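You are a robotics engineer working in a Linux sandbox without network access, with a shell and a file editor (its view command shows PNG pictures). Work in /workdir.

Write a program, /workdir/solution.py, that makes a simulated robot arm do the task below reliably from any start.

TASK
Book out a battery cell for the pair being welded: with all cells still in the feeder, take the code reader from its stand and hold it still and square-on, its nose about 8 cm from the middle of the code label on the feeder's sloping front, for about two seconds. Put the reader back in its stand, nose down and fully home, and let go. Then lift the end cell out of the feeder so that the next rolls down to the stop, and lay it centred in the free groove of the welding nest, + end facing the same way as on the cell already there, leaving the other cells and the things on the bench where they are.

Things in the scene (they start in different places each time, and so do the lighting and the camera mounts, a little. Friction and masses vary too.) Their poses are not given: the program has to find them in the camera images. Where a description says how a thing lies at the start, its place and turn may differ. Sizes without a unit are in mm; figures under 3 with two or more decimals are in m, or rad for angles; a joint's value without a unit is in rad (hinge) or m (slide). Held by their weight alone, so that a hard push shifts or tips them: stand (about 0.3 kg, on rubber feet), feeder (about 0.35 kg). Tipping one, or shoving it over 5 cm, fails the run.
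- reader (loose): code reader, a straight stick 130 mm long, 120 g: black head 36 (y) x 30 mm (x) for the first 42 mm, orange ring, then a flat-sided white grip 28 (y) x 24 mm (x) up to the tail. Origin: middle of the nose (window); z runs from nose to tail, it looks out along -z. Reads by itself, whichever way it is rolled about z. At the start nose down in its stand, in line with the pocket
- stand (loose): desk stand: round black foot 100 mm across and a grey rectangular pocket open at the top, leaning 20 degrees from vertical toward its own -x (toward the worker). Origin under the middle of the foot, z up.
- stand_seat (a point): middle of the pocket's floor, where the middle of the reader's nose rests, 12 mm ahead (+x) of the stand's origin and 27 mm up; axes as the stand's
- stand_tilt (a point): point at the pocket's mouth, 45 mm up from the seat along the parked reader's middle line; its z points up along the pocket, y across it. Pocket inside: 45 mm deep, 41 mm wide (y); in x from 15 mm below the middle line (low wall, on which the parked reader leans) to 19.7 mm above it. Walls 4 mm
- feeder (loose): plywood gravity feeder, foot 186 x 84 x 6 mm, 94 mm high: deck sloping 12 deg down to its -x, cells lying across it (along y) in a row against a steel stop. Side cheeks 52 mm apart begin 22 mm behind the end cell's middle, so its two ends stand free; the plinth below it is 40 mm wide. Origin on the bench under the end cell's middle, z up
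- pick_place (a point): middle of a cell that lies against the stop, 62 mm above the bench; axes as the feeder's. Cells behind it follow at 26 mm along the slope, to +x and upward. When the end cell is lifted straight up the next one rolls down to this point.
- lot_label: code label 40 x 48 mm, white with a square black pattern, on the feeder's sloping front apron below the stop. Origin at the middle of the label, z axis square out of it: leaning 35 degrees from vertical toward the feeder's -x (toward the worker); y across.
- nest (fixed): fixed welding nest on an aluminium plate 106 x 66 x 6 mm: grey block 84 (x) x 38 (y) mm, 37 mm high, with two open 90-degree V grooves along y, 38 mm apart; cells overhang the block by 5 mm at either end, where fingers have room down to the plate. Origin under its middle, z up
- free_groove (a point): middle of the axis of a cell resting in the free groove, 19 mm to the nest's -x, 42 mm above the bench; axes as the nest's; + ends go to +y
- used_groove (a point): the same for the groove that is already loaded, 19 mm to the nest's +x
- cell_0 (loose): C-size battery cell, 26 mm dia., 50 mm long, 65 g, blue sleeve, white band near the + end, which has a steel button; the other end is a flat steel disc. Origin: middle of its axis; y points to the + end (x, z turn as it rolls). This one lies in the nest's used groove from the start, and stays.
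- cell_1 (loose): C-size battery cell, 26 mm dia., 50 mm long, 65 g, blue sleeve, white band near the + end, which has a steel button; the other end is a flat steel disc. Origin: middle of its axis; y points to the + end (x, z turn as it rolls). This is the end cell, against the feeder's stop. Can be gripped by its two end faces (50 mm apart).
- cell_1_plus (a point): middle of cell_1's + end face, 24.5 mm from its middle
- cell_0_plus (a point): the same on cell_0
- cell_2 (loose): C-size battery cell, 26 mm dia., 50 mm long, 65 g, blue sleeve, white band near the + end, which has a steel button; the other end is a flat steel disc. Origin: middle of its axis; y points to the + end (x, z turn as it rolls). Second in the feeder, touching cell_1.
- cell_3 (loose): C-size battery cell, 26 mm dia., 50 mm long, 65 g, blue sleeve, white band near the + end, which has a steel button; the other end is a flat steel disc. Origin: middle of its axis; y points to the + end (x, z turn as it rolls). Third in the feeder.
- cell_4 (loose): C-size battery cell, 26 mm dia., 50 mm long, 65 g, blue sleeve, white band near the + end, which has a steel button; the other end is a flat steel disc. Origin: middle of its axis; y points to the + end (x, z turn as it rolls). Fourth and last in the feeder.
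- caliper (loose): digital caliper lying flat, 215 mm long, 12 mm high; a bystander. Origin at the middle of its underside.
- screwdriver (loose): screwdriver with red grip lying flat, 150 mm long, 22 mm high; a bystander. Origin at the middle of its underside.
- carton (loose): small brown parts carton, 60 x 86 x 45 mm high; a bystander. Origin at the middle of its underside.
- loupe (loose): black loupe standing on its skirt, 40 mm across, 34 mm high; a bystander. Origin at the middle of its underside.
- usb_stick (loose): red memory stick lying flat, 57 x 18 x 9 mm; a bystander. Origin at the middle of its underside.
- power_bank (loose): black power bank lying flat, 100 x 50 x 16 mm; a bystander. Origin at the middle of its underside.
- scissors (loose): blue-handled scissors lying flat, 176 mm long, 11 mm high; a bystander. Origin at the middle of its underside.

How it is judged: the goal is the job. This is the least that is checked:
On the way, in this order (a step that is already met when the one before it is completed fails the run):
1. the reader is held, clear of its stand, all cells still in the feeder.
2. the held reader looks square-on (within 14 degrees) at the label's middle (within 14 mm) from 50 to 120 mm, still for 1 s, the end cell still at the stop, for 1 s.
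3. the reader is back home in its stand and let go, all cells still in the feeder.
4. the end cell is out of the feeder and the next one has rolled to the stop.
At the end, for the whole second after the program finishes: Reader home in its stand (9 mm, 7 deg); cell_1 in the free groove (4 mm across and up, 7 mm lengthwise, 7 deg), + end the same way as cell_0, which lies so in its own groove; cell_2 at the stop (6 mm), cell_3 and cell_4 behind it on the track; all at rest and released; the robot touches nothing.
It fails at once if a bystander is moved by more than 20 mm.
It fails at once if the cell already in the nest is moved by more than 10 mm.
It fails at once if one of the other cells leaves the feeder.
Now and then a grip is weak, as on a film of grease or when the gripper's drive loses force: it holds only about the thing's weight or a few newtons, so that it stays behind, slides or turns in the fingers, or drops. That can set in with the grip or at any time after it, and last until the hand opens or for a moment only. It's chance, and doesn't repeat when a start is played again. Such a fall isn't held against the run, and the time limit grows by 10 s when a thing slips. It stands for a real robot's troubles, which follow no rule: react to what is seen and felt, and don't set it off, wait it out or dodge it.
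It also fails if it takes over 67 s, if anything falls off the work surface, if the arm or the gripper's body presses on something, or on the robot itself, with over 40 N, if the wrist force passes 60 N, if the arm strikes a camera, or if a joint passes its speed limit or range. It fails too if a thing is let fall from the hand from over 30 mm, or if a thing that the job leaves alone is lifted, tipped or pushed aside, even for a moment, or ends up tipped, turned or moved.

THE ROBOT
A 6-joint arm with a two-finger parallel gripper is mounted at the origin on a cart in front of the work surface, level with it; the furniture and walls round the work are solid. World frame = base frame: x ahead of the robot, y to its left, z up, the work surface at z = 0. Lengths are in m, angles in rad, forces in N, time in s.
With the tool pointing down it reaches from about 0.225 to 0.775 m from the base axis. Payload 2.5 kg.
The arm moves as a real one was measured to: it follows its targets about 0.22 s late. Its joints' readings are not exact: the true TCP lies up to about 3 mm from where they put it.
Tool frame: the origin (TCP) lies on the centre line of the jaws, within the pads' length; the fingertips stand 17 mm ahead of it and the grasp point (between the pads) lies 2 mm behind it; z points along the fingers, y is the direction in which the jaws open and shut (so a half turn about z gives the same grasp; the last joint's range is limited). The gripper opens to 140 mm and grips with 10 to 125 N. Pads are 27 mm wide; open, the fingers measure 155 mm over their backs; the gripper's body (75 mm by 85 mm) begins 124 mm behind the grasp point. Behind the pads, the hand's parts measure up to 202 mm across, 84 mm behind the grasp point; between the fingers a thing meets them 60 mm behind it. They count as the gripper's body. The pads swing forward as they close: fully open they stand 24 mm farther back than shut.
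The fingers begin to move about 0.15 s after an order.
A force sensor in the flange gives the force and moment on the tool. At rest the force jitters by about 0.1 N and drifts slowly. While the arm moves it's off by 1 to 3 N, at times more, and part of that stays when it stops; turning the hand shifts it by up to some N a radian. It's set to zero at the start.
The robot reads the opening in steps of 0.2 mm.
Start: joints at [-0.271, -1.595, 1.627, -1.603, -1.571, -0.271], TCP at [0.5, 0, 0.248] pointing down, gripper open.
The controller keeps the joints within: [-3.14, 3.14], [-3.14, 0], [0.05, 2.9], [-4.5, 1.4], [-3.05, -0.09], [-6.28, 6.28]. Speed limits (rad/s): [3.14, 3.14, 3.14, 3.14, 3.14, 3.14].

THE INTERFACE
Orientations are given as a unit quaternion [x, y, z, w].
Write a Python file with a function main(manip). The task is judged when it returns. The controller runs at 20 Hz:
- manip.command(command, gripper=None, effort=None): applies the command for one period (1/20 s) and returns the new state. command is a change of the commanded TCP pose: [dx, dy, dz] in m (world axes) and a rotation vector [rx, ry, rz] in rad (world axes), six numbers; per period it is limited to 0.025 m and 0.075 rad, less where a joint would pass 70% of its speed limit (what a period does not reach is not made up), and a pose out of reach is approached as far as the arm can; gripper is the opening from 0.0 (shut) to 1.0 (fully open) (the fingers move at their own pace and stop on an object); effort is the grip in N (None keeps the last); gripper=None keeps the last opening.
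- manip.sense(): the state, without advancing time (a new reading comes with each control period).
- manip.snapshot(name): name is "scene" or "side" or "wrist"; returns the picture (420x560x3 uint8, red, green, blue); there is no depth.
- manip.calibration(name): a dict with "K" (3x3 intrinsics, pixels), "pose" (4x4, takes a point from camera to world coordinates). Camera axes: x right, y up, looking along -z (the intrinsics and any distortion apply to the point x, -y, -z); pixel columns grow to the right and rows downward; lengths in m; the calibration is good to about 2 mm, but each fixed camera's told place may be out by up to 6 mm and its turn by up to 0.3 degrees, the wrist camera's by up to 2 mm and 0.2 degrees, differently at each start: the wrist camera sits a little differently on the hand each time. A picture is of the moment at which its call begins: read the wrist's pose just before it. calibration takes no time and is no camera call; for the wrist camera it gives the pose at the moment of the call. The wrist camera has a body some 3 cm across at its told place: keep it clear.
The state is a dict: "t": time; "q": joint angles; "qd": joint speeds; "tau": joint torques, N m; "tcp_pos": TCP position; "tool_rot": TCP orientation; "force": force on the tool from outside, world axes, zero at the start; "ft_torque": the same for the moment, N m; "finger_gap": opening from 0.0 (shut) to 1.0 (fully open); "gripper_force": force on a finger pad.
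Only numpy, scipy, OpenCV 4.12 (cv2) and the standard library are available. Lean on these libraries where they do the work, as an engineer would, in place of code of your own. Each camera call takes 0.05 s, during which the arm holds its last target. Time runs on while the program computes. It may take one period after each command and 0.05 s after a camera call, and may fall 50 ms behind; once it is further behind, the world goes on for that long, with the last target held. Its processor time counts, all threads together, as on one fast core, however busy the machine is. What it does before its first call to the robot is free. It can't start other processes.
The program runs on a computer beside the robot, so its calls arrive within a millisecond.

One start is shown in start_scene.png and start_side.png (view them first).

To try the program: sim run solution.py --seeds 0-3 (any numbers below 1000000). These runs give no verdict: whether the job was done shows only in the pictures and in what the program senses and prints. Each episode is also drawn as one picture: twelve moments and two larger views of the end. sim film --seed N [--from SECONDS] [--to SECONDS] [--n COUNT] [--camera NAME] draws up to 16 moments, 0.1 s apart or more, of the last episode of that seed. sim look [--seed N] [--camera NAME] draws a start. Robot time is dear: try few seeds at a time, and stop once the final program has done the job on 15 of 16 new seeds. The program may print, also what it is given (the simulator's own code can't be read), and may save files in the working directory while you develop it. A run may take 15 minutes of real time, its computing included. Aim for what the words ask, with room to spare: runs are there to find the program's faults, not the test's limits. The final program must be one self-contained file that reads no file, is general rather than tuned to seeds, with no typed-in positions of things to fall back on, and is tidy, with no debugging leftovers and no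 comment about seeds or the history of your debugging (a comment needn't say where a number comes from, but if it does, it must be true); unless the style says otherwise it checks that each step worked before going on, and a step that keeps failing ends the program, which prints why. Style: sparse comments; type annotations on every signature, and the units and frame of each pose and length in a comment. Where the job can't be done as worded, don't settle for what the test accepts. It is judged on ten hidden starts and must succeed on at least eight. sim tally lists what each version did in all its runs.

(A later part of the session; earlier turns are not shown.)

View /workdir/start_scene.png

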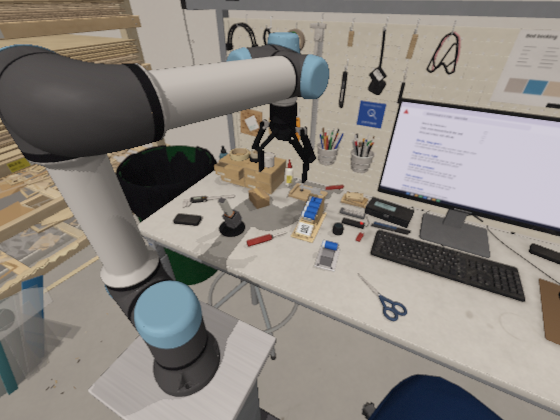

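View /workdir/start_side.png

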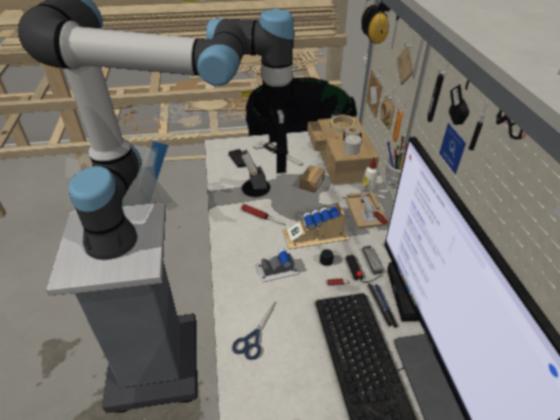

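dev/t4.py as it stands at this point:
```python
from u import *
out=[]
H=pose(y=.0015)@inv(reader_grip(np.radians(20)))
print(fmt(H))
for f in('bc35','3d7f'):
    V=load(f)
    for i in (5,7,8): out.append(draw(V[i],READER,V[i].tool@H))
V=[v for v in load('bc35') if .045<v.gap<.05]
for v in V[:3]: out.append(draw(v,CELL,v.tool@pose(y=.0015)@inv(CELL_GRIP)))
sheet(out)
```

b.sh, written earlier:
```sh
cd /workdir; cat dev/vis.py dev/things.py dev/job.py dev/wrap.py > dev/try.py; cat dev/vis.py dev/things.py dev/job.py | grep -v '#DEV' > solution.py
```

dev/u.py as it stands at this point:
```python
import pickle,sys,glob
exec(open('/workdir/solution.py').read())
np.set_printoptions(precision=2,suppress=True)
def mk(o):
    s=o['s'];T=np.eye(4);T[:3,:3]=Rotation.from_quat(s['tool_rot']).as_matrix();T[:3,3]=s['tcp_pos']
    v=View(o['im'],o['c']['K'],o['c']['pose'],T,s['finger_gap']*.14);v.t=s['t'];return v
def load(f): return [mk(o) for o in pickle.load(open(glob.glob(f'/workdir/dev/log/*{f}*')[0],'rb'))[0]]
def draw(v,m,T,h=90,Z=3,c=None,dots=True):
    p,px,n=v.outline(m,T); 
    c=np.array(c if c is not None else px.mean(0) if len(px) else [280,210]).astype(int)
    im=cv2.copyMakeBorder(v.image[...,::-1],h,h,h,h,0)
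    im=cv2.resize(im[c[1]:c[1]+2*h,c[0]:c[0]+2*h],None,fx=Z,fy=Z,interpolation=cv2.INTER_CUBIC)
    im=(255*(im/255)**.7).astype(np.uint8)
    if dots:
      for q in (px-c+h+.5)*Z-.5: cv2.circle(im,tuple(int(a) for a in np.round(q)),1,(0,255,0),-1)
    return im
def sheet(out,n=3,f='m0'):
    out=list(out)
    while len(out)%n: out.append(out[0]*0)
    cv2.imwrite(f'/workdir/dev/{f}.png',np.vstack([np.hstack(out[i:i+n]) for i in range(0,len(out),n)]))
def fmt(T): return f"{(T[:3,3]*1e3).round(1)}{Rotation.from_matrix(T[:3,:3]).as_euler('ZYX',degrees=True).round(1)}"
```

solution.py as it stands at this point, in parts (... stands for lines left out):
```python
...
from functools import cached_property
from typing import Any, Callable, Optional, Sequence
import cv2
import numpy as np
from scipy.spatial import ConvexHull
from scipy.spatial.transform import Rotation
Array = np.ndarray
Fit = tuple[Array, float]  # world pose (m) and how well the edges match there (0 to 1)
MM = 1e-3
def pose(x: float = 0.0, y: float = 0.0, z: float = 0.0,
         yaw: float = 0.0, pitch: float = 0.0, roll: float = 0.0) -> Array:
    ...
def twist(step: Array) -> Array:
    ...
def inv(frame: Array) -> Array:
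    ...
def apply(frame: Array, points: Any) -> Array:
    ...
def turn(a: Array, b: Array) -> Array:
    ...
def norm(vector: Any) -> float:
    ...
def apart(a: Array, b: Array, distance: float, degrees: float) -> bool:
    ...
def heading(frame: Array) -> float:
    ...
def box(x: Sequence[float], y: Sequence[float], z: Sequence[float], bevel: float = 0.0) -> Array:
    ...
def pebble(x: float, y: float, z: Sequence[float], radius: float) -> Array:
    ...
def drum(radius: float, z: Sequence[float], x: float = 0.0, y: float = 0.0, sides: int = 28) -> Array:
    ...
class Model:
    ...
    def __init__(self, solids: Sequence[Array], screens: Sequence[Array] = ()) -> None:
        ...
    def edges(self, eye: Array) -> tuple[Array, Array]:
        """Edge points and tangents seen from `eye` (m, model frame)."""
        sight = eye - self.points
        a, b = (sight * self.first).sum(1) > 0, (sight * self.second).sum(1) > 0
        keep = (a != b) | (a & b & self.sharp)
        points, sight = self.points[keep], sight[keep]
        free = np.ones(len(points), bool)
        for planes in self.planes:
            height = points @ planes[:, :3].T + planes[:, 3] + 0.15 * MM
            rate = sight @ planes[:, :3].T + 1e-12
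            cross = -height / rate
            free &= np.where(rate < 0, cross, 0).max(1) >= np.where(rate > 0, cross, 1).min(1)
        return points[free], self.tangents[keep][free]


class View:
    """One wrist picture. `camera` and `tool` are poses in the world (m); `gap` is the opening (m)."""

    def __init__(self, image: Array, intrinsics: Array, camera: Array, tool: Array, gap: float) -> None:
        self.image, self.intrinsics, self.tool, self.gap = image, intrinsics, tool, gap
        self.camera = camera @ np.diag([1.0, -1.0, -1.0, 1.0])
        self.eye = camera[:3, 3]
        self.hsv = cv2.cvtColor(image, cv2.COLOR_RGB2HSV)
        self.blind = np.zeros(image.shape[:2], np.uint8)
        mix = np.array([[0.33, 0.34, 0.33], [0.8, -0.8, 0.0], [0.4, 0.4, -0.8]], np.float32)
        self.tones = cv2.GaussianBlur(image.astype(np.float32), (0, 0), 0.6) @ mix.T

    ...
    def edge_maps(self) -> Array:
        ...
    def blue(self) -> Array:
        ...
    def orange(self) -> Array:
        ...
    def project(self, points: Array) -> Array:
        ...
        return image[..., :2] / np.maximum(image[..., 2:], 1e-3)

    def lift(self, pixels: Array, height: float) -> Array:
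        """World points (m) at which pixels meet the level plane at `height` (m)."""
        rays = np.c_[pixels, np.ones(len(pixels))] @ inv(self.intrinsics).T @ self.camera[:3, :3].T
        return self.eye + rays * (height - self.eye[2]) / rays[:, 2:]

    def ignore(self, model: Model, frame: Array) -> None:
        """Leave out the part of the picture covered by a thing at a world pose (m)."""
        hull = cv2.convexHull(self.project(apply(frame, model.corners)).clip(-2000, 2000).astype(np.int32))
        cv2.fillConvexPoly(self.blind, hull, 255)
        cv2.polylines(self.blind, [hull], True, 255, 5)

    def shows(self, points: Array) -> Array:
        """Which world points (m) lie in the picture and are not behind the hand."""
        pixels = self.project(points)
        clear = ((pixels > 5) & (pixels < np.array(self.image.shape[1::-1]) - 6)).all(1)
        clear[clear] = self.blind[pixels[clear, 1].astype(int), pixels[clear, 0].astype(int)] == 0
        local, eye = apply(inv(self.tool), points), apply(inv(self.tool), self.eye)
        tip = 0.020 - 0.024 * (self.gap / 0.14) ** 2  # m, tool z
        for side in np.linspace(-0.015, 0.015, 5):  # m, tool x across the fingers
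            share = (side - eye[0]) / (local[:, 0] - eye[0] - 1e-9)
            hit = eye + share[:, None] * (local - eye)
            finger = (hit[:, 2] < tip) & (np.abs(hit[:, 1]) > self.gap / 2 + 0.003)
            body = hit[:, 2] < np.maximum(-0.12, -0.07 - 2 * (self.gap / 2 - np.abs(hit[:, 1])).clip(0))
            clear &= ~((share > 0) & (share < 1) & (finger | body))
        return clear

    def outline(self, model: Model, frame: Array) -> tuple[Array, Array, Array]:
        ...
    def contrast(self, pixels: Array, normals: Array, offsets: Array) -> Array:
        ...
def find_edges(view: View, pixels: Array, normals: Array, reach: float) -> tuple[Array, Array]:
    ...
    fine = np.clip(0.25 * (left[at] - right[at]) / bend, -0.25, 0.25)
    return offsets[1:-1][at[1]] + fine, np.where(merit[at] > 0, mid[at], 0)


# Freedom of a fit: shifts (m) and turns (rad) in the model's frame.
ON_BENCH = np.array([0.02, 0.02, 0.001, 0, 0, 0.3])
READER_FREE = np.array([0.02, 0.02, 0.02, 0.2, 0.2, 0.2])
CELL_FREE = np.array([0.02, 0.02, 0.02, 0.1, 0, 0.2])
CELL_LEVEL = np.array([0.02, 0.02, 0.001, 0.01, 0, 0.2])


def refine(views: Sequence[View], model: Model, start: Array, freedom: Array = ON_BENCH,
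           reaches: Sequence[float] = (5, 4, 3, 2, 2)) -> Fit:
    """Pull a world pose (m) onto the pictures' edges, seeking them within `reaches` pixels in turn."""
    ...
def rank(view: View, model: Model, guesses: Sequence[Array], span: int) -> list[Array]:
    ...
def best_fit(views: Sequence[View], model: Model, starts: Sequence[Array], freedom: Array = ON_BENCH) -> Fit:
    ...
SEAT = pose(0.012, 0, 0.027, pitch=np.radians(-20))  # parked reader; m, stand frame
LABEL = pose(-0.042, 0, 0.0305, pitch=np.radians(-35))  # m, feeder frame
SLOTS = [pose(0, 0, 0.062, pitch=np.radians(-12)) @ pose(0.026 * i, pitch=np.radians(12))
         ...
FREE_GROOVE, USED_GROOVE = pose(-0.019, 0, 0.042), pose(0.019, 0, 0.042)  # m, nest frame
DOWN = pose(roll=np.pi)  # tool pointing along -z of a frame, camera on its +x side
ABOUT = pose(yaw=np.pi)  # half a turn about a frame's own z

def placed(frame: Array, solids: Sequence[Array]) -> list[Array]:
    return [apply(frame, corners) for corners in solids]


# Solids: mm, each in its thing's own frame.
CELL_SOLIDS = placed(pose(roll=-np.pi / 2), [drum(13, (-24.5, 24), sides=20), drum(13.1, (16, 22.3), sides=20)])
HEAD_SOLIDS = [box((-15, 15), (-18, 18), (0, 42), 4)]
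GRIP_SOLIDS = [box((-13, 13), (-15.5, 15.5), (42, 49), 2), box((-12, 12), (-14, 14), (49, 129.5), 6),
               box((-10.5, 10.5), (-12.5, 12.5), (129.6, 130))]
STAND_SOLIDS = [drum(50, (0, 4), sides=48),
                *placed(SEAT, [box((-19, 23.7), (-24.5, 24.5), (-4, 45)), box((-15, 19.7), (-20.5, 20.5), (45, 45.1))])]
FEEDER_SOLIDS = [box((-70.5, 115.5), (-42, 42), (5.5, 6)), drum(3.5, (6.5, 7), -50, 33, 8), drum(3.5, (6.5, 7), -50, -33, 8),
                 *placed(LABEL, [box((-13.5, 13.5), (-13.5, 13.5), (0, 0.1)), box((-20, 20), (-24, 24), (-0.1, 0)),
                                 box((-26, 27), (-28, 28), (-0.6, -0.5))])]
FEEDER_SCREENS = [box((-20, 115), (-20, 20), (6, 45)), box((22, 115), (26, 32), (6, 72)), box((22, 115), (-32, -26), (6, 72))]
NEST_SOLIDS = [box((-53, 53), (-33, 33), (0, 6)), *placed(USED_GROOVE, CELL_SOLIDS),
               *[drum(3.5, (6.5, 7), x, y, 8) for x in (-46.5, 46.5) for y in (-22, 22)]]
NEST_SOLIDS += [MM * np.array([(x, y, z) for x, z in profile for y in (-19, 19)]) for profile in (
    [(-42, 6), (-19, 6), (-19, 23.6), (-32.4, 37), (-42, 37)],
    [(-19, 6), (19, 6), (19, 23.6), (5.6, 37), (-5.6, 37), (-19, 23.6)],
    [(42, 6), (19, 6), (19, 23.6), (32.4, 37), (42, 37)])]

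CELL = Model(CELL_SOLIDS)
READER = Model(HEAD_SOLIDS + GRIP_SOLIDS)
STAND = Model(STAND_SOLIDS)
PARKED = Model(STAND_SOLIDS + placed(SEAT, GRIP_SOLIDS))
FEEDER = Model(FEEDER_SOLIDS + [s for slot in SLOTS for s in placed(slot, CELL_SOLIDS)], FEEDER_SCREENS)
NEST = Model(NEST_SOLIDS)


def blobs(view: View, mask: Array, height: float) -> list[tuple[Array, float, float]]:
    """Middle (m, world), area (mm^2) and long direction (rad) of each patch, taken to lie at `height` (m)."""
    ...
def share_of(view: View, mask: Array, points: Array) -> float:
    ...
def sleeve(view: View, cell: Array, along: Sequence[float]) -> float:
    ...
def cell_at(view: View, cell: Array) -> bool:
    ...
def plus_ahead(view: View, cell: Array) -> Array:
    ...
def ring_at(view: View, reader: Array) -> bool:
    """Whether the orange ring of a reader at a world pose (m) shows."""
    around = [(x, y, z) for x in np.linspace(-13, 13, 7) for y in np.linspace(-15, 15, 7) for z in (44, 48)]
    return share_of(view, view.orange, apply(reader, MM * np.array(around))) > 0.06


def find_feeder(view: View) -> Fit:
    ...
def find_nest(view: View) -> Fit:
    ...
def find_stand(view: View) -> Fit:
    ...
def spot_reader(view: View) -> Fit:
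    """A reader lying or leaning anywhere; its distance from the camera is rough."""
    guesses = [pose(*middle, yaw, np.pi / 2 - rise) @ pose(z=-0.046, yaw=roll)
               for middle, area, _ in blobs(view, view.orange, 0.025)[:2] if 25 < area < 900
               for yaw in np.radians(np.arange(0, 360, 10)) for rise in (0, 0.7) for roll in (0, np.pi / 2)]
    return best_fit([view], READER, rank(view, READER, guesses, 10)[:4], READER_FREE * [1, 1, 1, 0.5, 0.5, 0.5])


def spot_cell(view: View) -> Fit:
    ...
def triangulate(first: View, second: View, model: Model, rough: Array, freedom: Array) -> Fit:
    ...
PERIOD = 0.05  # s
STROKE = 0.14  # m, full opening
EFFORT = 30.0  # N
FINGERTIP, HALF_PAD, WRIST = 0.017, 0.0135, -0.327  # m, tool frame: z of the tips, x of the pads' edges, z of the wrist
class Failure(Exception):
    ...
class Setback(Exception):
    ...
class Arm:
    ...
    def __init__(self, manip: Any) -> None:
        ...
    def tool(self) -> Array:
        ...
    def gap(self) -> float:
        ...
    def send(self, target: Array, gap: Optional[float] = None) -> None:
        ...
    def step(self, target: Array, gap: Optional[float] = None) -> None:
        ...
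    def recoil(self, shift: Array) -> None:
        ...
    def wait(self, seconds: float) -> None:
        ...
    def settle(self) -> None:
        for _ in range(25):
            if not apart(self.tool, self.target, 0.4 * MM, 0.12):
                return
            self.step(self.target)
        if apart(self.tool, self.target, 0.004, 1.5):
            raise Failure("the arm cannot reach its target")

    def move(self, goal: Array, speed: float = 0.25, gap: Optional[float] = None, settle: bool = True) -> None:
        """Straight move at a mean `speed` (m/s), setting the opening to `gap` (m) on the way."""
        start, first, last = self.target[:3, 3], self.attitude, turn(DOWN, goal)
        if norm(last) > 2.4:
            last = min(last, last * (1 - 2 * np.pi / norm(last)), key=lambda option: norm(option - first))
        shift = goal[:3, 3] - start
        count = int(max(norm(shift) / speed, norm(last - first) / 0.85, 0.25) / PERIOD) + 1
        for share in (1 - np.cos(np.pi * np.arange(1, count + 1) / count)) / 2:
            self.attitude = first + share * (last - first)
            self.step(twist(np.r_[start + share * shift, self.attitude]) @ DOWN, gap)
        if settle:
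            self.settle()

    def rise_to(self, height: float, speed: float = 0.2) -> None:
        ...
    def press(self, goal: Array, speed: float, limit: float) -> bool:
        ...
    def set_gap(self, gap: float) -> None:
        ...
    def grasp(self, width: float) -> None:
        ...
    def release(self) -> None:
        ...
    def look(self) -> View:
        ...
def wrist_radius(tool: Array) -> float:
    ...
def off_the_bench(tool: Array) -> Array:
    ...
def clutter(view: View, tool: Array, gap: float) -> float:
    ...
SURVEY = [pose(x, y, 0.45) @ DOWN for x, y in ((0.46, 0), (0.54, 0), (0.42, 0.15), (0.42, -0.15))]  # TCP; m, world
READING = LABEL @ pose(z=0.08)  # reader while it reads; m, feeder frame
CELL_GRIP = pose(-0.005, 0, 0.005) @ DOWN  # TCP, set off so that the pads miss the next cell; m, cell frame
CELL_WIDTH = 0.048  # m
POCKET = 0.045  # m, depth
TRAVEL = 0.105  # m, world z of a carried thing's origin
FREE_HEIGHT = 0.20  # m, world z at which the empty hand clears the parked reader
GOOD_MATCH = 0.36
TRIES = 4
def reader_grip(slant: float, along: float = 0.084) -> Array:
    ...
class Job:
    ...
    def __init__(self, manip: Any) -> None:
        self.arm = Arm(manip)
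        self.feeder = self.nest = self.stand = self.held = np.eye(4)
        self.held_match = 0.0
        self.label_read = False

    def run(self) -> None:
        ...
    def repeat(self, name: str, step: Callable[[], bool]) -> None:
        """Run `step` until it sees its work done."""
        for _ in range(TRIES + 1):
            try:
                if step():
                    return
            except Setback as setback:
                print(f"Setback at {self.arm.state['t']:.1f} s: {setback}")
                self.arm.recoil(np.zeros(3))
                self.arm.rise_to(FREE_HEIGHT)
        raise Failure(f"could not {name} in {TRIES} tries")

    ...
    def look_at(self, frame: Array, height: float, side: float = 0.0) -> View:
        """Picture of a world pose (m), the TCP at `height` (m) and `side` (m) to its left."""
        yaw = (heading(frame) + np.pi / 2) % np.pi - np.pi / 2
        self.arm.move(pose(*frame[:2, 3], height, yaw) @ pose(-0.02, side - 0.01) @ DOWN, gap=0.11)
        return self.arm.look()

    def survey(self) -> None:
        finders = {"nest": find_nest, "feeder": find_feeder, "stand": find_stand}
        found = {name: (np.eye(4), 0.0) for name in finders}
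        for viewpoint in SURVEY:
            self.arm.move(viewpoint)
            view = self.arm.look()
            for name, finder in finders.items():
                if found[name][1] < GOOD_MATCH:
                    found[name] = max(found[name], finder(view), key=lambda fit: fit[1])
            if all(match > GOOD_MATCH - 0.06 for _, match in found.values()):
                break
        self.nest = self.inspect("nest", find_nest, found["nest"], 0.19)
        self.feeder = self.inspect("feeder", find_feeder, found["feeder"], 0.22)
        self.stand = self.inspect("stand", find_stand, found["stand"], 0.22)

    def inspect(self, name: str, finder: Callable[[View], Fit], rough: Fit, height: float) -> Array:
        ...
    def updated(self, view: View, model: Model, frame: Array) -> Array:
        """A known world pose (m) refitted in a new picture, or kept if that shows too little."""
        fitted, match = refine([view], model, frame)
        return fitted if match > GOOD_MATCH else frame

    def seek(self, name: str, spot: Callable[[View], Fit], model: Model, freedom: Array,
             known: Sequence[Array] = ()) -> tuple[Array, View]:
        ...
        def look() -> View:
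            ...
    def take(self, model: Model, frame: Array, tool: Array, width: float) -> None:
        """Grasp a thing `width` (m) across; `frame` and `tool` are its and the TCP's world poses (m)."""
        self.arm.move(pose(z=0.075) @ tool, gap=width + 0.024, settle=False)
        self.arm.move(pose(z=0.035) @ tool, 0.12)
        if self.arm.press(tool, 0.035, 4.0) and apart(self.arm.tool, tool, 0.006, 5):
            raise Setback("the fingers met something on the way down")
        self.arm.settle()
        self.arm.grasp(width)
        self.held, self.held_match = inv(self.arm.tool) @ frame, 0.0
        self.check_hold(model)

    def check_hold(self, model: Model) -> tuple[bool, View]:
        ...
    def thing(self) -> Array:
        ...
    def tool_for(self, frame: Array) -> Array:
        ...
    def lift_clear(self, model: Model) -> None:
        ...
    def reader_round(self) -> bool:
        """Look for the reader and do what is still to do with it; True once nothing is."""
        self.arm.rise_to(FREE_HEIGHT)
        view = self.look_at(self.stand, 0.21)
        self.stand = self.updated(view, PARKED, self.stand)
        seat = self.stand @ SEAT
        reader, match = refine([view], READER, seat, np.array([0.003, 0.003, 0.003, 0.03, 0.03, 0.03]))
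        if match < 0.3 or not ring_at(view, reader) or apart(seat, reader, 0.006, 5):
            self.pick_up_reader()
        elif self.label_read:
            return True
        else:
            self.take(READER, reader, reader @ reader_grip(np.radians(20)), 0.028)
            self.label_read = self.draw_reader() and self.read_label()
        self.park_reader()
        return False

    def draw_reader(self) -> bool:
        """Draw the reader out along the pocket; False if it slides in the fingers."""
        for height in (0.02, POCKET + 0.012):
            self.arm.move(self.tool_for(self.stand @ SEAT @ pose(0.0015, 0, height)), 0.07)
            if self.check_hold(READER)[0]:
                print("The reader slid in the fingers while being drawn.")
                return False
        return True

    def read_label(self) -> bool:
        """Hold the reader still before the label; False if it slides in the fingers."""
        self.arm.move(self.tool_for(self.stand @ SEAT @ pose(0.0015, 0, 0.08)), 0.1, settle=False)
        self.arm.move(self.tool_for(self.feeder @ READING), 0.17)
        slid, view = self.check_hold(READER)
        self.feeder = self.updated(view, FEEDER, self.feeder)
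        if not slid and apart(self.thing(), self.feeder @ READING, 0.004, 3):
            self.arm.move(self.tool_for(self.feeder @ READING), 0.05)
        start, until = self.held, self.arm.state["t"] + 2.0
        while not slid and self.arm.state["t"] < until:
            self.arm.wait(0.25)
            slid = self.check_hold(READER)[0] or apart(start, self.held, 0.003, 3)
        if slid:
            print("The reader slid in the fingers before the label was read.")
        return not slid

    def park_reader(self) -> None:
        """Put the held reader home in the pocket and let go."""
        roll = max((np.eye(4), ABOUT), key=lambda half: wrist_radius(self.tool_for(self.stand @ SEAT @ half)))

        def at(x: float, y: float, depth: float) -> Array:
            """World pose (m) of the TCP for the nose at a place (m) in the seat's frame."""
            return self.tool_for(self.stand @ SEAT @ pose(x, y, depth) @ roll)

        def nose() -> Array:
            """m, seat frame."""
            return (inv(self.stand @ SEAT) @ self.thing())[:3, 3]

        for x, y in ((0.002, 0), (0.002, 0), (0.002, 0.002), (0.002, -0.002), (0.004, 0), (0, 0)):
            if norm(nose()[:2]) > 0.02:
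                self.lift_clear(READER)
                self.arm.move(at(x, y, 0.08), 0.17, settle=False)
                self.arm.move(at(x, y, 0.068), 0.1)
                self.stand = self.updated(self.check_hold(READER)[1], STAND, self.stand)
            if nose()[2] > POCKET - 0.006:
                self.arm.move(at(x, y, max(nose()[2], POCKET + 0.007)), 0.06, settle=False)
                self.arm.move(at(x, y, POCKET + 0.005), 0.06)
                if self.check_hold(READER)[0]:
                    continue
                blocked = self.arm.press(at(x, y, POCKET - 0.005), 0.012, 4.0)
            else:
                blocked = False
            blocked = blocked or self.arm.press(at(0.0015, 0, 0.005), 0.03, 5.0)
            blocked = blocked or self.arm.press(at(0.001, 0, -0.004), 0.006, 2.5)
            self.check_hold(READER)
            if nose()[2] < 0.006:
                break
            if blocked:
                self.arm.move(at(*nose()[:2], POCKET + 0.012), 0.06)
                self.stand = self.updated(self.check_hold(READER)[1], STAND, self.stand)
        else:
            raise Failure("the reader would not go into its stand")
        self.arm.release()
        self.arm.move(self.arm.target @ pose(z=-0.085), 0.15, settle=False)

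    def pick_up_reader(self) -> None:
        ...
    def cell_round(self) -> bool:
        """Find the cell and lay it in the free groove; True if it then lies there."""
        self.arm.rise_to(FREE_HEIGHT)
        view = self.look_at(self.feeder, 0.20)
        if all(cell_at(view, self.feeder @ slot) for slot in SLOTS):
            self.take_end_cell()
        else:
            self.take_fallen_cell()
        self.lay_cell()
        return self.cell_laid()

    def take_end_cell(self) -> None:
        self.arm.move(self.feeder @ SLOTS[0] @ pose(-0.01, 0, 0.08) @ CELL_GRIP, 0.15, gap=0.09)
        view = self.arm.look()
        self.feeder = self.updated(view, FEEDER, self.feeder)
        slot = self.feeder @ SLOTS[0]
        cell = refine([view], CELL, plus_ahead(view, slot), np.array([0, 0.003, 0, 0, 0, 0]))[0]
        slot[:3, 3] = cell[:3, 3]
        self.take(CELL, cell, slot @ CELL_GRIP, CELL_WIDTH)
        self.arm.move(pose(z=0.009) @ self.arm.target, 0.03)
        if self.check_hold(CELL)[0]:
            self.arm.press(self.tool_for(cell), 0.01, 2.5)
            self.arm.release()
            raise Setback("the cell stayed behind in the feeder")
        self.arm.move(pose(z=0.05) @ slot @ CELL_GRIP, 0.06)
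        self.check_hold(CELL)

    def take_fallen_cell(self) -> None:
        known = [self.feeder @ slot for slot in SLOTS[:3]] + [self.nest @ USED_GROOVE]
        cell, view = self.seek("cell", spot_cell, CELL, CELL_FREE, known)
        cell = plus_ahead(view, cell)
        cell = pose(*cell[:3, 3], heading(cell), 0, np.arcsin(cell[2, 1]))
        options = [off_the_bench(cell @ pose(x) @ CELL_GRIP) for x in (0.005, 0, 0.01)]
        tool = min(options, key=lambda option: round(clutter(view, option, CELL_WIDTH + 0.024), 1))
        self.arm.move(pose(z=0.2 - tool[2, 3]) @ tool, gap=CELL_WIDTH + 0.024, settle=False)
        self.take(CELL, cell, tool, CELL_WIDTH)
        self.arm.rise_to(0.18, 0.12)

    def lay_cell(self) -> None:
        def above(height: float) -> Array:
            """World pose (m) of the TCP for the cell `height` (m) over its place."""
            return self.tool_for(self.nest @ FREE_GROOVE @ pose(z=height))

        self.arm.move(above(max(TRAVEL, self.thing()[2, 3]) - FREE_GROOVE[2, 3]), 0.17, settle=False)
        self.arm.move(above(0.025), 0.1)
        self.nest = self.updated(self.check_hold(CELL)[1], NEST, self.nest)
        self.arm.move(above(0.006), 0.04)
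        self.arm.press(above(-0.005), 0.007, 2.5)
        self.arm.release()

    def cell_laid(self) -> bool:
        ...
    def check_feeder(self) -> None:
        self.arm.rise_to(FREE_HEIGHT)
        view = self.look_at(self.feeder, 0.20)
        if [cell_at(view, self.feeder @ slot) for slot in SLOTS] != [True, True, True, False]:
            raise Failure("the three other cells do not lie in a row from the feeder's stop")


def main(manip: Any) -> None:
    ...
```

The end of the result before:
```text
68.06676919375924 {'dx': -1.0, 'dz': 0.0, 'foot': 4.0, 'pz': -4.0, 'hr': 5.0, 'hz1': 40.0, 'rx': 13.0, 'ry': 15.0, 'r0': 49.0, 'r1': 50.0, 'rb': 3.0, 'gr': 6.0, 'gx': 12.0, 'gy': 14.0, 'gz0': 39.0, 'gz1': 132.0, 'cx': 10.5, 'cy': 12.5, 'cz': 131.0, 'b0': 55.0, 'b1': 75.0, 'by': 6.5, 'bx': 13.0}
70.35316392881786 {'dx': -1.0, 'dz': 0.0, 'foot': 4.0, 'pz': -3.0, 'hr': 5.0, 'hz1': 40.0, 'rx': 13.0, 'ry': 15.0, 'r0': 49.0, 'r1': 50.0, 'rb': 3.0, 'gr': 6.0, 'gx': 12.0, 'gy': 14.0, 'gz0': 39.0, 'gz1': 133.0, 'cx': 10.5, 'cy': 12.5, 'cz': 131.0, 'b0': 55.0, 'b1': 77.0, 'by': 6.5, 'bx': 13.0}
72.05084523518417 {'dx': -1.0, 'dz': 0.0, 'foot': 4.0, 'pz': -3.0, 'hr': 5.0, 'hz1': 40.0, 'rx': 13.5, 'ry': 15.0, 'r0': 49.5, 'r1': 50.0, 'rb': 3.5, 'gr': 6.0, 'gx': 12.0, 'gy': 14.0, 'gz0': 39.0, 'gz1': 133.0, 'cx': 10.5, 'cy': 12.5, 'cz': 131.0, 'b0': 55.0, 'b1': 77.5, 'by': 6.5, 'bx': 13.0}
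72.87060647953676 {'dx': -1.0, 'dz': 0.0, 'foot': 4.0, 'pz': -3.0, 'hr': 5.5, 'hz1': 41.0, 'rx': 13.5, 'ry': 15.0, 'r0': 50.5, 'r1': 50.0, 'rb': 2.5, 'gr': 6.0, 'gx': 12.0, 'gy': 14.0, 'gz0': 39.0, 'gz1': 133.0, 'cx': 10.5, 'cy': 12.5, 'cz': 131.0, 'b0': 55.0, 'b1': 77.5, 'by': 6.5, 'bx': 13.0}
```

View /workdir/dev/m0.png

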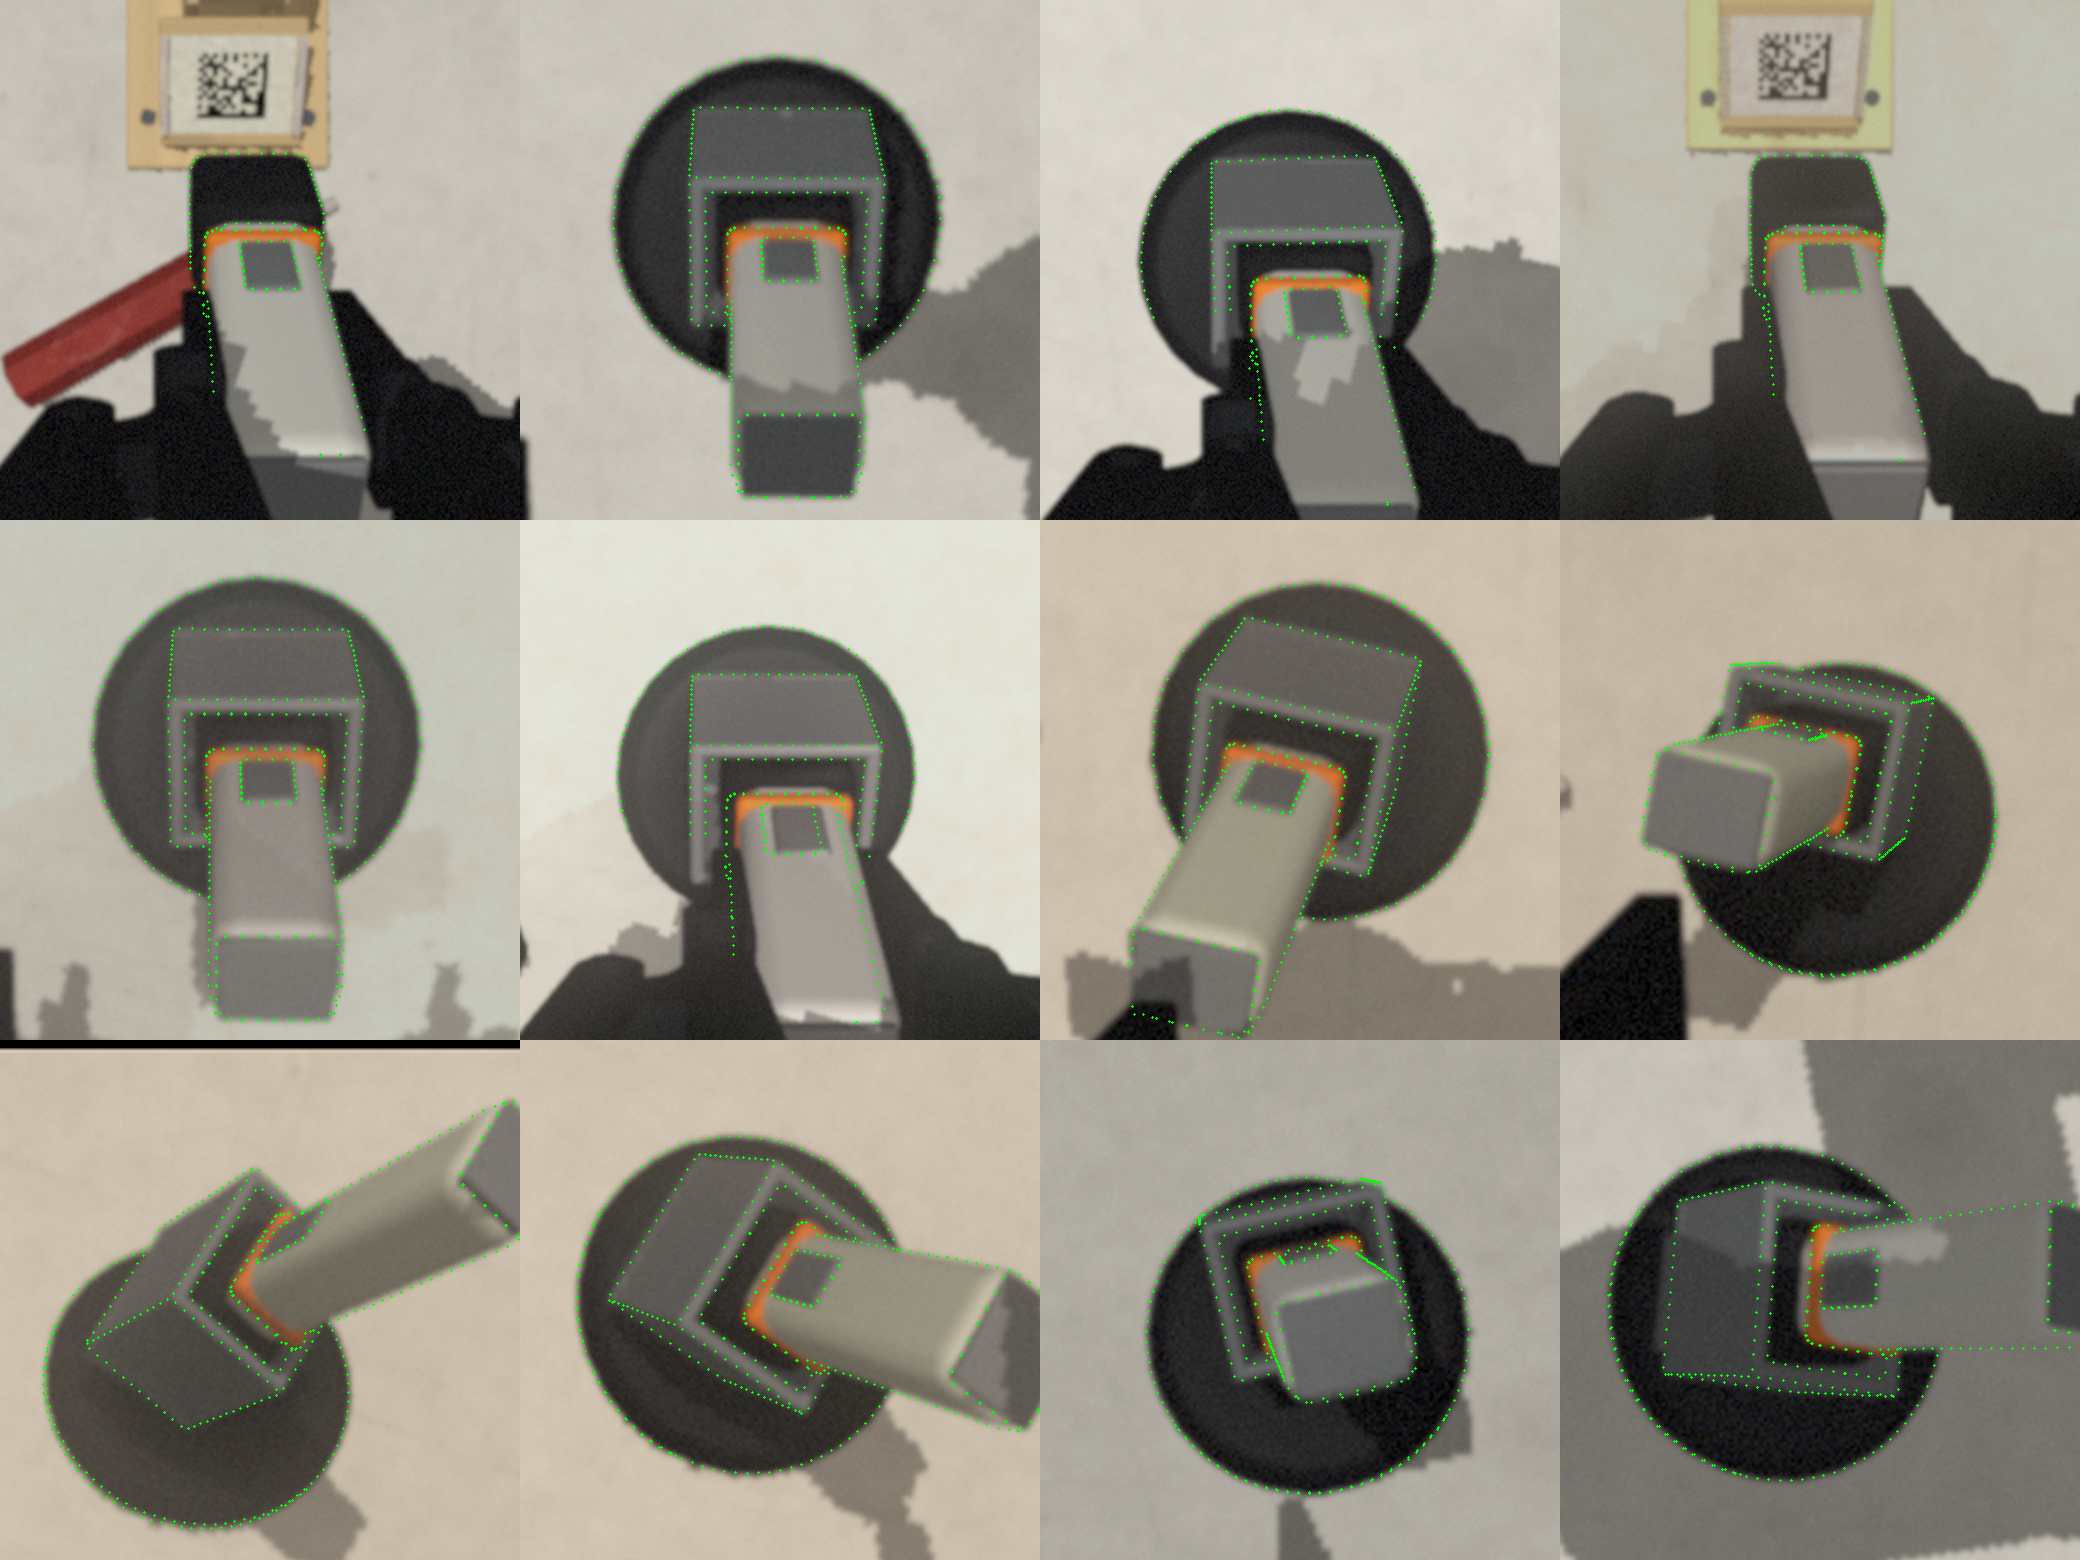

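```bash
cd /workdir; python3 - <<'E'
def sub(s,a,b):
    assert a in s,a
    return s.replace(a,b)
def between(s,a,b,new):
    i=s.index(a);j=s.index(b,i);return s[:i]+new+s[j:]
s=open('dev/vis.py').read()
s=between(s,'        points, sight = self.points[keep]','class View','''        keep[keep] = ~self.hides(self.points[keep], eye)
        return self.points[keep], self.tangents[keep]

    def hides(self, points: Array, eye: Array) -> Array:
        """Which points are hidden from `eye` (both m, model frame)."""
        hidden = np.zeros(len(points), bool)
        for planes in self.planes:
            height = points @ planes[:, :3].T + planes[:, 3] + 0.15 * MM
            rate = (eye - points) @ planes[:, :3].T + 1e-12
            cross = -height / rate
            hidden |= np.where(rate < 0, cross, 0).max(1) < np.where(rate > 0, cross, 1).min(1)
        return hidden


''')
s=sub(s,'''        mix = np.array''','''        self.screens: list[tuple[Model, Array]] = []  # things that may hide others, with their world poses (m)
        mix = np.array''')
s=between(s,'            finger = (hit','        return clear','''            inner = np.interp(hit[:, 2], (-0.126, -0.06), (0.012, self.gap / 2))  # m, tool y of the fingers' insides
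            finger = (hit[:, 2] < tip) & ((hit[:, 1] > inner + 0.003) | (hit[:, 1] < -inner))
            clear &= ~((share > 0) & (share < 1) & (finger | (hit[:, 2] < -0.126)))
        for model, frame in self.screens:
            clear &= ~model.hides(apply(inv(frame), points), apply(inv(frame), self.eye))
''')
s=between(s,'    def ignore(','    def shows','''    def cover(self, model: Model, frame: Array) -> Array:
        """Mask of the picture that a thing at a world pose (m) covers, with a small margin."""
        hull = cv2.convexHull(self.project(apply(frame, model.corners)).clip(-2000, 2000).astype(np.int32))
        return cv2.polylines(cv2.fillConvexPoly(np.zeros_like(self.blind), hull, 255), [hull], True, 255, 5)

    def ignore(self, model: Model, frame: Array) -> None:
        """From now on leave out what a thing at a world pose (m) covers."""
        self.blind |= self.cover(model, frame)

''')
s=sub(s,'''CELL_FREE =''','''CELL_FREE =''')
open('dev/vis.py','w').write(s)

t=open('dev/things.py').read()
t=between(t,'HEAD_SOLIDS =','FEEDER_SOLIDS','''HEAD_SOLIDS = [pebble(15, 18, (0, 41), 5.5)]
GRIP_SOLIDS = [pebble(12, 14, (39, 131.5), 6), box((-13.5, 13.5), (-15, 15), (50, 50.5), 2.5),
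               box((-10.5, 10.5), (-12.5, 12.5), (130.7, 131))]
BUTTON_SOLIDS = [box((12.7, 13), (-6.5, 6.5), (55, 77.5))]
STAND_SOLIDS = [drum(50, (0, 4), sides=48),
                *placed(SEAT, [box((-19, 23.7), (-24.5, 24.5), (-3, 45)), box((-15, 19.7), (-20.5, 20.5), (45, 45.1))])]
''')
t=sub(t,'Model(HEAD_SOLIDS + GRIP_SOLIDS)','Model(HEAD_SOLIDS + GRIP_SOLIDS + BUTTON_SOLIDS)')
t=sub(t,'placed(SEAT, GRIP_SOLIDS)','placed(SEAT @ pose(-0.001), GRIP_SOLIDS + BUTTON_SOLIDS)')
t=sub(t,'for z in (44, 48)]','for z in (48, 51)]')
t=sub(t,'pose(z=-0.046, yaw=roll)','pose(z=-0.05, yaw=roll)')
t+='''

def refit_held(view: View, model: Model, held: Array) -> Array:
    """Pose (m, tool frame) of a thing that may have slid or turned between the pads since it was at `held`."""
    freedom = np.array([0.002, 0.002, 0.01, 0.002, 0, 0.002])
    pitches = [0.0]
    if model is READER:
        across = int(np.abs(held[1, :3]).argmax())
        freedom = np.array([0.01, 0.01, 0.01, 0.003, 0.003, 0.003])
        freedom[across], freedom[3 + across] = 0.001, 0.1
        pitches = np.radians(np.arange(-42, 43, 6))
    guesses = [view.tool @ pose(z=slide, pitch=pitch) @ held
               for slide in np.arange(-0.012, 0.06, 0.006 if model is READER else 0.003) for pitch in pitches]
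    starts = [inv(view.tool) @ guess for guess in rank(view, model, guesses, 10 if model is READER else 0)]
    starts = [view.tool @ pose(y=held[1, 3] - start[1, 3]) @ start for start in starts[:5]]
    near, match = refine([view], model, view.tool @ held, freedom)
    far, better = best_fit([view], model, starts, freedom)
    show('refit',(inv(view.tool)@near,match),(inv(view.tool)@far,better))#DEV
    return inv(view.tool) @ (far if better > match + 0.03 else near)
'''
open('dev/things.py','w').write(t)

j=open('dev/job.py').read()
j=between(j,'        self.held, self.held_match = inv','    def thing','''        view = self.hand_view()
        self.held = inv(view.tool) @ refine([view], model, frame, np.array([2, 2, 1, 5, 5, 5]) * MM)[0]
        self.ring = view.orange & view.cover(model, self.thing())
        show('take',(self.held,refine([view], model, self.thing(),np.zeros(6)+1e-5)[1]),t=self.arm.state['t'],f=self.arm.state['gripper_force'])#DEV

    def hand_view(self) -> View:
        view = self.arm.look()
        view.screens.append((STAND, self.stand))
        return view

    def check_hold(self, model: Model) -> tuple[bool, View]:
        """Keep `held` true; return whether the thing has moved in the fingers, and the picture without it."""
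        view = self.hand_view()
        moved = False
        kept = self.ring & cv2.dilate(view.orange, np.ones((3, 3), np.uint8))
        if model is CELL or np.count_nonzero(kept) <= 0.85 * np.count_nonzero(self.ring):
            held = refit_held(view, model, self.held)
            old, new = (view.project(apply(view.tool @ frame, model.corners)) for frame in (self.held, held))
            moved = bool(np.linalg.norm(new - old, axis=1).mean() > 3.0)
            if moved:
                self.held = held
                print(f"The thing moved in the fingers by {self.arm.state['t']:.1f} s.")
            self.ring = view.orange & view.cover(model, self.thing())
        view.screens.clear()
        view.ignore(model, self.thing())
        return moved, view

''')
j=sub(j,'        self.held_match = 0.0\n','        self.ring = np.zeros(0, np.uint8)  # where the held reader\'s orange ring shows in the picture\n')
j=sub(j,'''        fitted, match = refine([view], model, frame)
''','''        fitted, match = best_fit([view], model, [frame, *rank(view, model, [frame], 16)])
''')
j=sub(j,'0.4 * MM, 0.12','0.8 * MM, 0.2')
j=sub(j,'speed: float = 0.25, gap','speed: float = 0.3, gap')
j=sub(j,'''        self.arm.move(pose(*frame[:2, 3], height, yaw) @ pose(-0.02, side - 0.01) @ DOWN, gap=0.11)
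''','''        goal = pose(*frame[:2, 3], height, yaw) @ pose(-0.02, side - 0.01) @ DOWN
        if norm((goal - self.arm.target)[:2, 3]) > 0.04:
            self.arm.rise_to(FREE_HEIGHT)
            if height < FREE_HEIGHT:
                self.arm.move(pose(z=FREE_HEIGHT - height) @ goal, gap=0.09, settle=False)
        if apart(self.arm.tool, goal, 0.01, 3):
            self.arm.move(goal, gap=0.09)
''')
j=sub(j,'found["nest"], 0.19','found["nest"], 0.20')
j=sub(j,'found["feeder"], 0.22','found["feeder"], 0.21')
j=sub(j,'found["stand"], 0.22','found["stand"], 0.21')
j=between(j,'        self.arm.rise_to(FREE_HEIGHT)\n        view = self.look_at(self.stand','    def park_reader','''        view = self.look_at(self.stand, 0.21)
        self.stand = self.updated(view, STAND, self.stand)
        seat = self.stand @ SEAT
        view.screens.append((STAND, self.stand))
        reader, match = best_fit([view], READER, [seat, seat @ ABOUT], np.array([2, 2, 2, 20, 20, 20]) * MM)
        show('parked',(inv(seat)@reader,match))#DEV
        reader = min(reader, reader @ ABOUT, key=lambda frame: norm(turn(seat, frame)))
        if match < GOOD_MATCH or not ring_at(view, reader):
            self.pick_up_reader()
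            firm = True
        elif self.label_read and not apart(seat, reader, 0.006, 4):
            return True
        else:
            self.take(READER, reader, reader @ reader_grip(np.radians(20)), 0.028)
            firm = self.draw_reader()
        self.label_read = self.label_read or (firm and self.read_label())
        self.park_reader()
        return False

    def draw_reader(self) -> bool:
        """Draw the reader out along the pocket; False if it slides in the fingers."""
        for height in (0.02, POCKET + 0.012):
            self.arm.move(self.tool_for(self.stand @ SEAT @ pose(0.001, 0, height)), 0.08)
            if self.check_hold(READER)[0]:
                return False
        self.arm.move(self.tool_for(self.stand @ SEAT @ pose(0.001, 0, 0.08)), 0.1, settle=False)
        return True

    def read_label(self) -> bool:
        """Hold the reader still before the label; False if it slides in the fingers."""
        reading = min((READING @ pose(yaw=k * np.pi / 2) for k in range(4)),
                      key=lambda frame: self.tool_for(self.feeder @ frame)[2, 2])
        self.arm.move(self.tool_for(self.feeder @ reading), 0.18)
        slid, view = self.check_hold(READER)
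        self.feeder = self.updated(view, FEEDER, self.feeder)
        if not slid and apart(self.thing(), self.feeder @ reading, 0.004, 3):
            self.arm.move(self.tool_for(self.feeder @ reading), 0.05)
        until = self.arm.state["t"] + 2.0
        while not slid and self.arm.state["t"] < until:
            self.arm.wait(0.15)
            slid = self.check_hold(READER)[0]
        show('read',(inv(self.feeder@LABEL)@self.thing(),slid),t=self.arm.state['t'])#DEV
        return not slid

''')
j=sub(j,'''        self.arm.rise_to(FREE_HEIGHT)
        view = self.look_at(self.feeder, 0.20)
        if all(cell_at(view, self.feeder @ slot) for slot in SLOTS):
            self.take_end_cell()''','''        view = self.look_at(self.feeder, 0.15)
        self.feeder = self.updated(view, FEEDER, self.feeder)
        if all(cell_at(view, self.feeder @ slot) for slot in SLOTS):
            self.take_end_cell(view)''')
j=between(j,'    def take_end_cell','        slot = self','''    def take_end_cell(self, view: View) -> None:
''')
j=sub(j,"self.arm.rise_to(0.18, 0.12)","self.arm.rise_to(FREE_HEIGHT, 0.15)")
j=sub(j,'''        self.arm.move(above(0.006), 0.04)
        self.arm.press(above(-0.005), 0.007, 2.5)
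''','''        self.arm.move(above(0.018), 0.04, settle=False)
        if not self.arm.press(above(0.004), 0.02, 2.5):
            self.arm.press(above(-0.012), 0.007, 2.5)
''')
j=sub(j,'''        self.arm.rise_to(FREE_HEIGHT)
        view = self.look_at(self.feeder, 0.20)
        if [''','''        view = self.look_at(self.feeder, 0.20)
        if [''')
open('dev/job.py','w').write(j)
E
sh dev/b.sh; sed -i "s|exec(open('/workdir/solution.py').read())|exec(open('/workdir/dev/try.py').read())|" dev/u.py; cat > dev/t4.py <<'E'
from u import *
import time
for f in('bc35','3d7f'):
    V=load(f);st=find_stand(V[3])[0];print(fmt(st))
    v=V[5];v.screens.append((STAND,st));T,m=refine([v],READER,st@SEAT,np.array([2, 2, 1, 5, 5, 5]) * MM);H=inv(v.tool)@T;print(fmt(H),m)
    ring=v.orange&v.cover(READER,T)
    for v in V[6:19]:
        v.screens.append((STAND,st))
        t=time.time();print(round(v.t,1),round(np.count_nonzero(ring&cv2.dilate(v.orange,np.ones((3,3),np.uint8)))/np.count_nonzero(ring),2),end=' ');refit_held(v,READER,H)
    print(time.time()-t)
    print('from wrong start');
    for s,p in((-.01,0),(-.03,.2),(-.02,-.3)): print(fmt(refit_held(V[8],READER,pose(z=s,pitch=p)@H)))
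for f in('bc35','287.68'):
  H=pose(y=.0015)@inv(CELL_GRIP)
  for v in load(f):
    if .045<v.gap<.05: refit_held(v,CELL,H)
E
OMP_NUM_THREADS=1 python3 dev/t4.py
```

```text
[440.4 231.2  -0. ][13.3  0.   0. ]
[27.9  1.7 79.2][  -0.1   19.2 -180. ] 0.6452366049605519
12.1 1.0 refit [27.5  1.5 78. ][  -0.1   18.6 -179.9] 0.67 [27.4  1.5 77.9][  -0.1   18.5 -179.9] 0.67
13.1 1.0 refit [27.2  1.4 77. ][  -0.1   18.2 -179.9] 0.61 [27.2  1.4 77. ][  -0.1   18.2 -179.9] 0.61
15.2 1.0 refit [27.2  1.4 77.2][  -0.1   18.3 -180. ] 0.68 [27.2  1.4 77.4][  -0.1   18.3 -180. ] 0.69
15.5 1.0 refit [27.2  1.4 77.2][  -0.1   18.3 -180. ] 0.68 [27.2  1.4 77.5][  -0.1   18.3 -179.9] 0.68
15.8 1.0 refit [27.2  1.4 77.2][  -0.1   18.3 -180. ] 0.68 [27.2  1.4 77.1][  -0.1   18.2 -180. ] 0.68
16.1 1.0 refit [27.2  1.4 77.2][  -0.1   18.3 -180. ] 0.68 [27.2  1.4 77.4][  -0.1   18.3 -180. ] 0.69
16.4 1.0 refit [27.2  1.4 77.2][  -0.1   18.3 -180. ] 0.68 [27.2  1.4 77.3][  -0.1   18.3 -180. ] 0.68
16.7 1.0 refit [27.2  1.4 77.2][  -0.1   18.2 -180. ] 0.69 [27.2  1.4 77.2][  -0.1   18.2 -180. ] 0.69
17.0 1.0 refit [27.2  1.4 77.3][  -0.1   18.3 -180. ] 0.68 [27.2  1.4 77.5][  -0.1   18.4 -179.9] 0.68
17.3 1.0 refit [27.2  1.4 77.3][  -0.1   18.3 -180. ] 0.68 [27.2  1.4 77.3][  -0.1   18.3 -180. ] 0.68
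19.6 1.0 refit [27.3  1.4 77. ][  -0.1   18.2 -179.9] 0.61 [27.3  1.4 77.2][  -0.1   18.3 -179.9] 0.61
20.7 1.0 refit [27.3  1.4 76.9][  -0.1   18.2 -179.9] 0.60 [27.3  1.4 76.7][  -0.1   18.2 -180. ] 0.61
22.6 1.0 refit [27.8  1.4 77. ][  -0.1   18.6 -179.9] 0.62 [27.8  1.4 77.2][  -0.1   18.7 -179.9] 0.62
0.6023173332214355
from wrong start
refit [27.4  1.3 76.2][  -0.1   18.3 -180. ] 0.60 [27.2  1.4 77.4][  -0.1   18.3 -179.9] 0.69
[27.2  1.4 77.4][  -0.1   18.3 -179.9]
refit [41.4  0.6 46.9][ -0.1  31.5 180. ] 0.34 [27.2  1.4 76.9][  -0.1   18.2 -180. ] 0.68
[27.2  1.4 76.9][  -0.1   18.2 -180. ]
refit [ 3.9  1.9 64.1][  -0.1    2.4 -179.9] 0.23 [27.2  1.4 77.4][  -0.1   18.3 -180. ] 0.69
[27.2  1.4 77.4][  -0.1   18.3 -180. ]
[472.5 292.9   0.1][15.3  0.   0. ]
[27.8  2.4 78.3][ -0.   19.1 179.9] 0.6108197297124914
12.4 1.0 refit [27.5  2.3 77.4][ -0.   18.8 179.9] 0.61 [27.5  2.3 77.4][ -0.   18.8 179.9] 0.61
13.5 0.97 refit [27.4  2.2 77. ][ -0.   18.6 179.9] 0.60 [27.4  2.3 77.2][ -0.   18.6 179.9] 0.60
16.0 0.96 refit [27.3  2.2 76.9][ -0.   18.6 179.9] 0.63 [27.3  2.2 76.9][ -0.   18.6 179.9] 0.63
16.3 0.96 refit [27.3  2.2 76.8][ -0.   18.5 179.9] 0.62 [27.3  2.3 77. ][ -0.   18.6 179.9] 0.63
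16.6 0.96 refit [27.3  2.2 76.8][ -0.   18.5 179.9] 0.63 [27.3  2.2 76.8][ -0.   18.5 179.9] 0.63
16.9 0.96 refit [27.3  2.2 76.8][ -0.   18.5 179.9] 0.63 [27.3  2.2 76.8][ -0.   18.5 179.9] 0.63
17.2 0.96 refit [27.4  2.2 76.9][ -0.   18.6 179.9] 0.62 [27.4  2.2 76.9][ -0.   18.6 179.9] 0.62
17.5 0.96 refit [27.3  2.2 76.8][ -0.   18.5 179.9] 0.62 [27.3  2.2 76.6][ -0.   18.5 179.8] 0.62
17.8 0.96 refit [27.3  2.2 76.9][ -0.   18.6 179.9] 0.63 [27.3  2.3 77.2][ -0.   18.6 179.9] 0.63
18.1 0.96 refit [27.3  2.2 76.9][ -0.   18.6 179.9] 0.62 [27.3  2.2 76.9][ -0.   18.6 179.9] 0.62
20.8 0.96 refit [27.4  2.2 77. ][ -0.   18.6 179.9] 0.61 [27.4  2.2 77. ][ -0.   18.6 179.9] 0.61
21.9 0.98 refit [27.4  2.2 76.7][ -0.   18.5 179.9] 0.61 [27.3  2.2 77. ][ -0.   18.6 179.9] 0.61
23.1 0.99 refit [27.4  2.2 76.8][ -0.   18.6 179.9] 0.59 [27.4  2.2 76.8][ -0.   18.6 179.9] 0.59
0.5663168430328369
from wrong start
refit [27.5  2.  71. ][ -0.   19.9 180. ] 0.47 [27.3  2.2 77. ][ -0.   18.6 179.9] 0.63
[27.3  2.2 77. ][ -0.   18.6 179.9]
refit [42.9  1.6 34.1][ -0.   30.1 179.9] 0.21 [27.4  2.2 76.9][ -0.   18.6 179.9] 0.62
[27.4  2.2 76.9][ -0.   18.6 179.9]
refit [ 3.6  2.4 64.7][ -0.    2.9 179.9] 0.22 [27.4  2.2 76.9][ -0.   18.6 179.9] 0.62
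[27.4  2.2 76.9][ -0.   18.6 179.9]
refit [5.1 1.5 6.1][  -0.    0. -180.] 0.52 [5.  1.6 6.3][  -0.    0. -180.] 0.52
refit [5.7 1.4 5.1][  -0.    0. -180.] 0.60 [5.8 1.4 5. ][  -0.    0. -180.] 0.60
refit [5.  1.5 5.9][  -0.    0. -180.] 0.52 [4.9 1.5 6.3][  -0.    0. -180.] 0.52
refit [5.7 1.4 4.6][  -0.    0. -180.] 0.60 [5.7 1.4 4.5][  -0.    0. -180.] 0.60
refit [5.  1.5 4.8][  -0.    0. -180.] 0.53 [5.  1.5 4.8][  -0.    0. -180.] 0.53
refit [5.4 1.4 3.9][  -0.    0. -180.] 0.58 [5.5 1.4 3.7][  -0.    0. -180.] 0.58
refit [5.  1.5 7.1][  -0.    0. -180.] 0.51 [4.9 1.5 7.3][  -0.    0. -180.] 0.51
refit [5.2 1.5 7.2][  -0.    0. -180.] 0.56 [5.3 1.5 7.1][  -0.    0. -180.] 0.57
refit [5.  1.5 7.5][  0.   0. 180.] 0.68 [5.  1.5 7.5][  0.   0. 180.] 0.68
```

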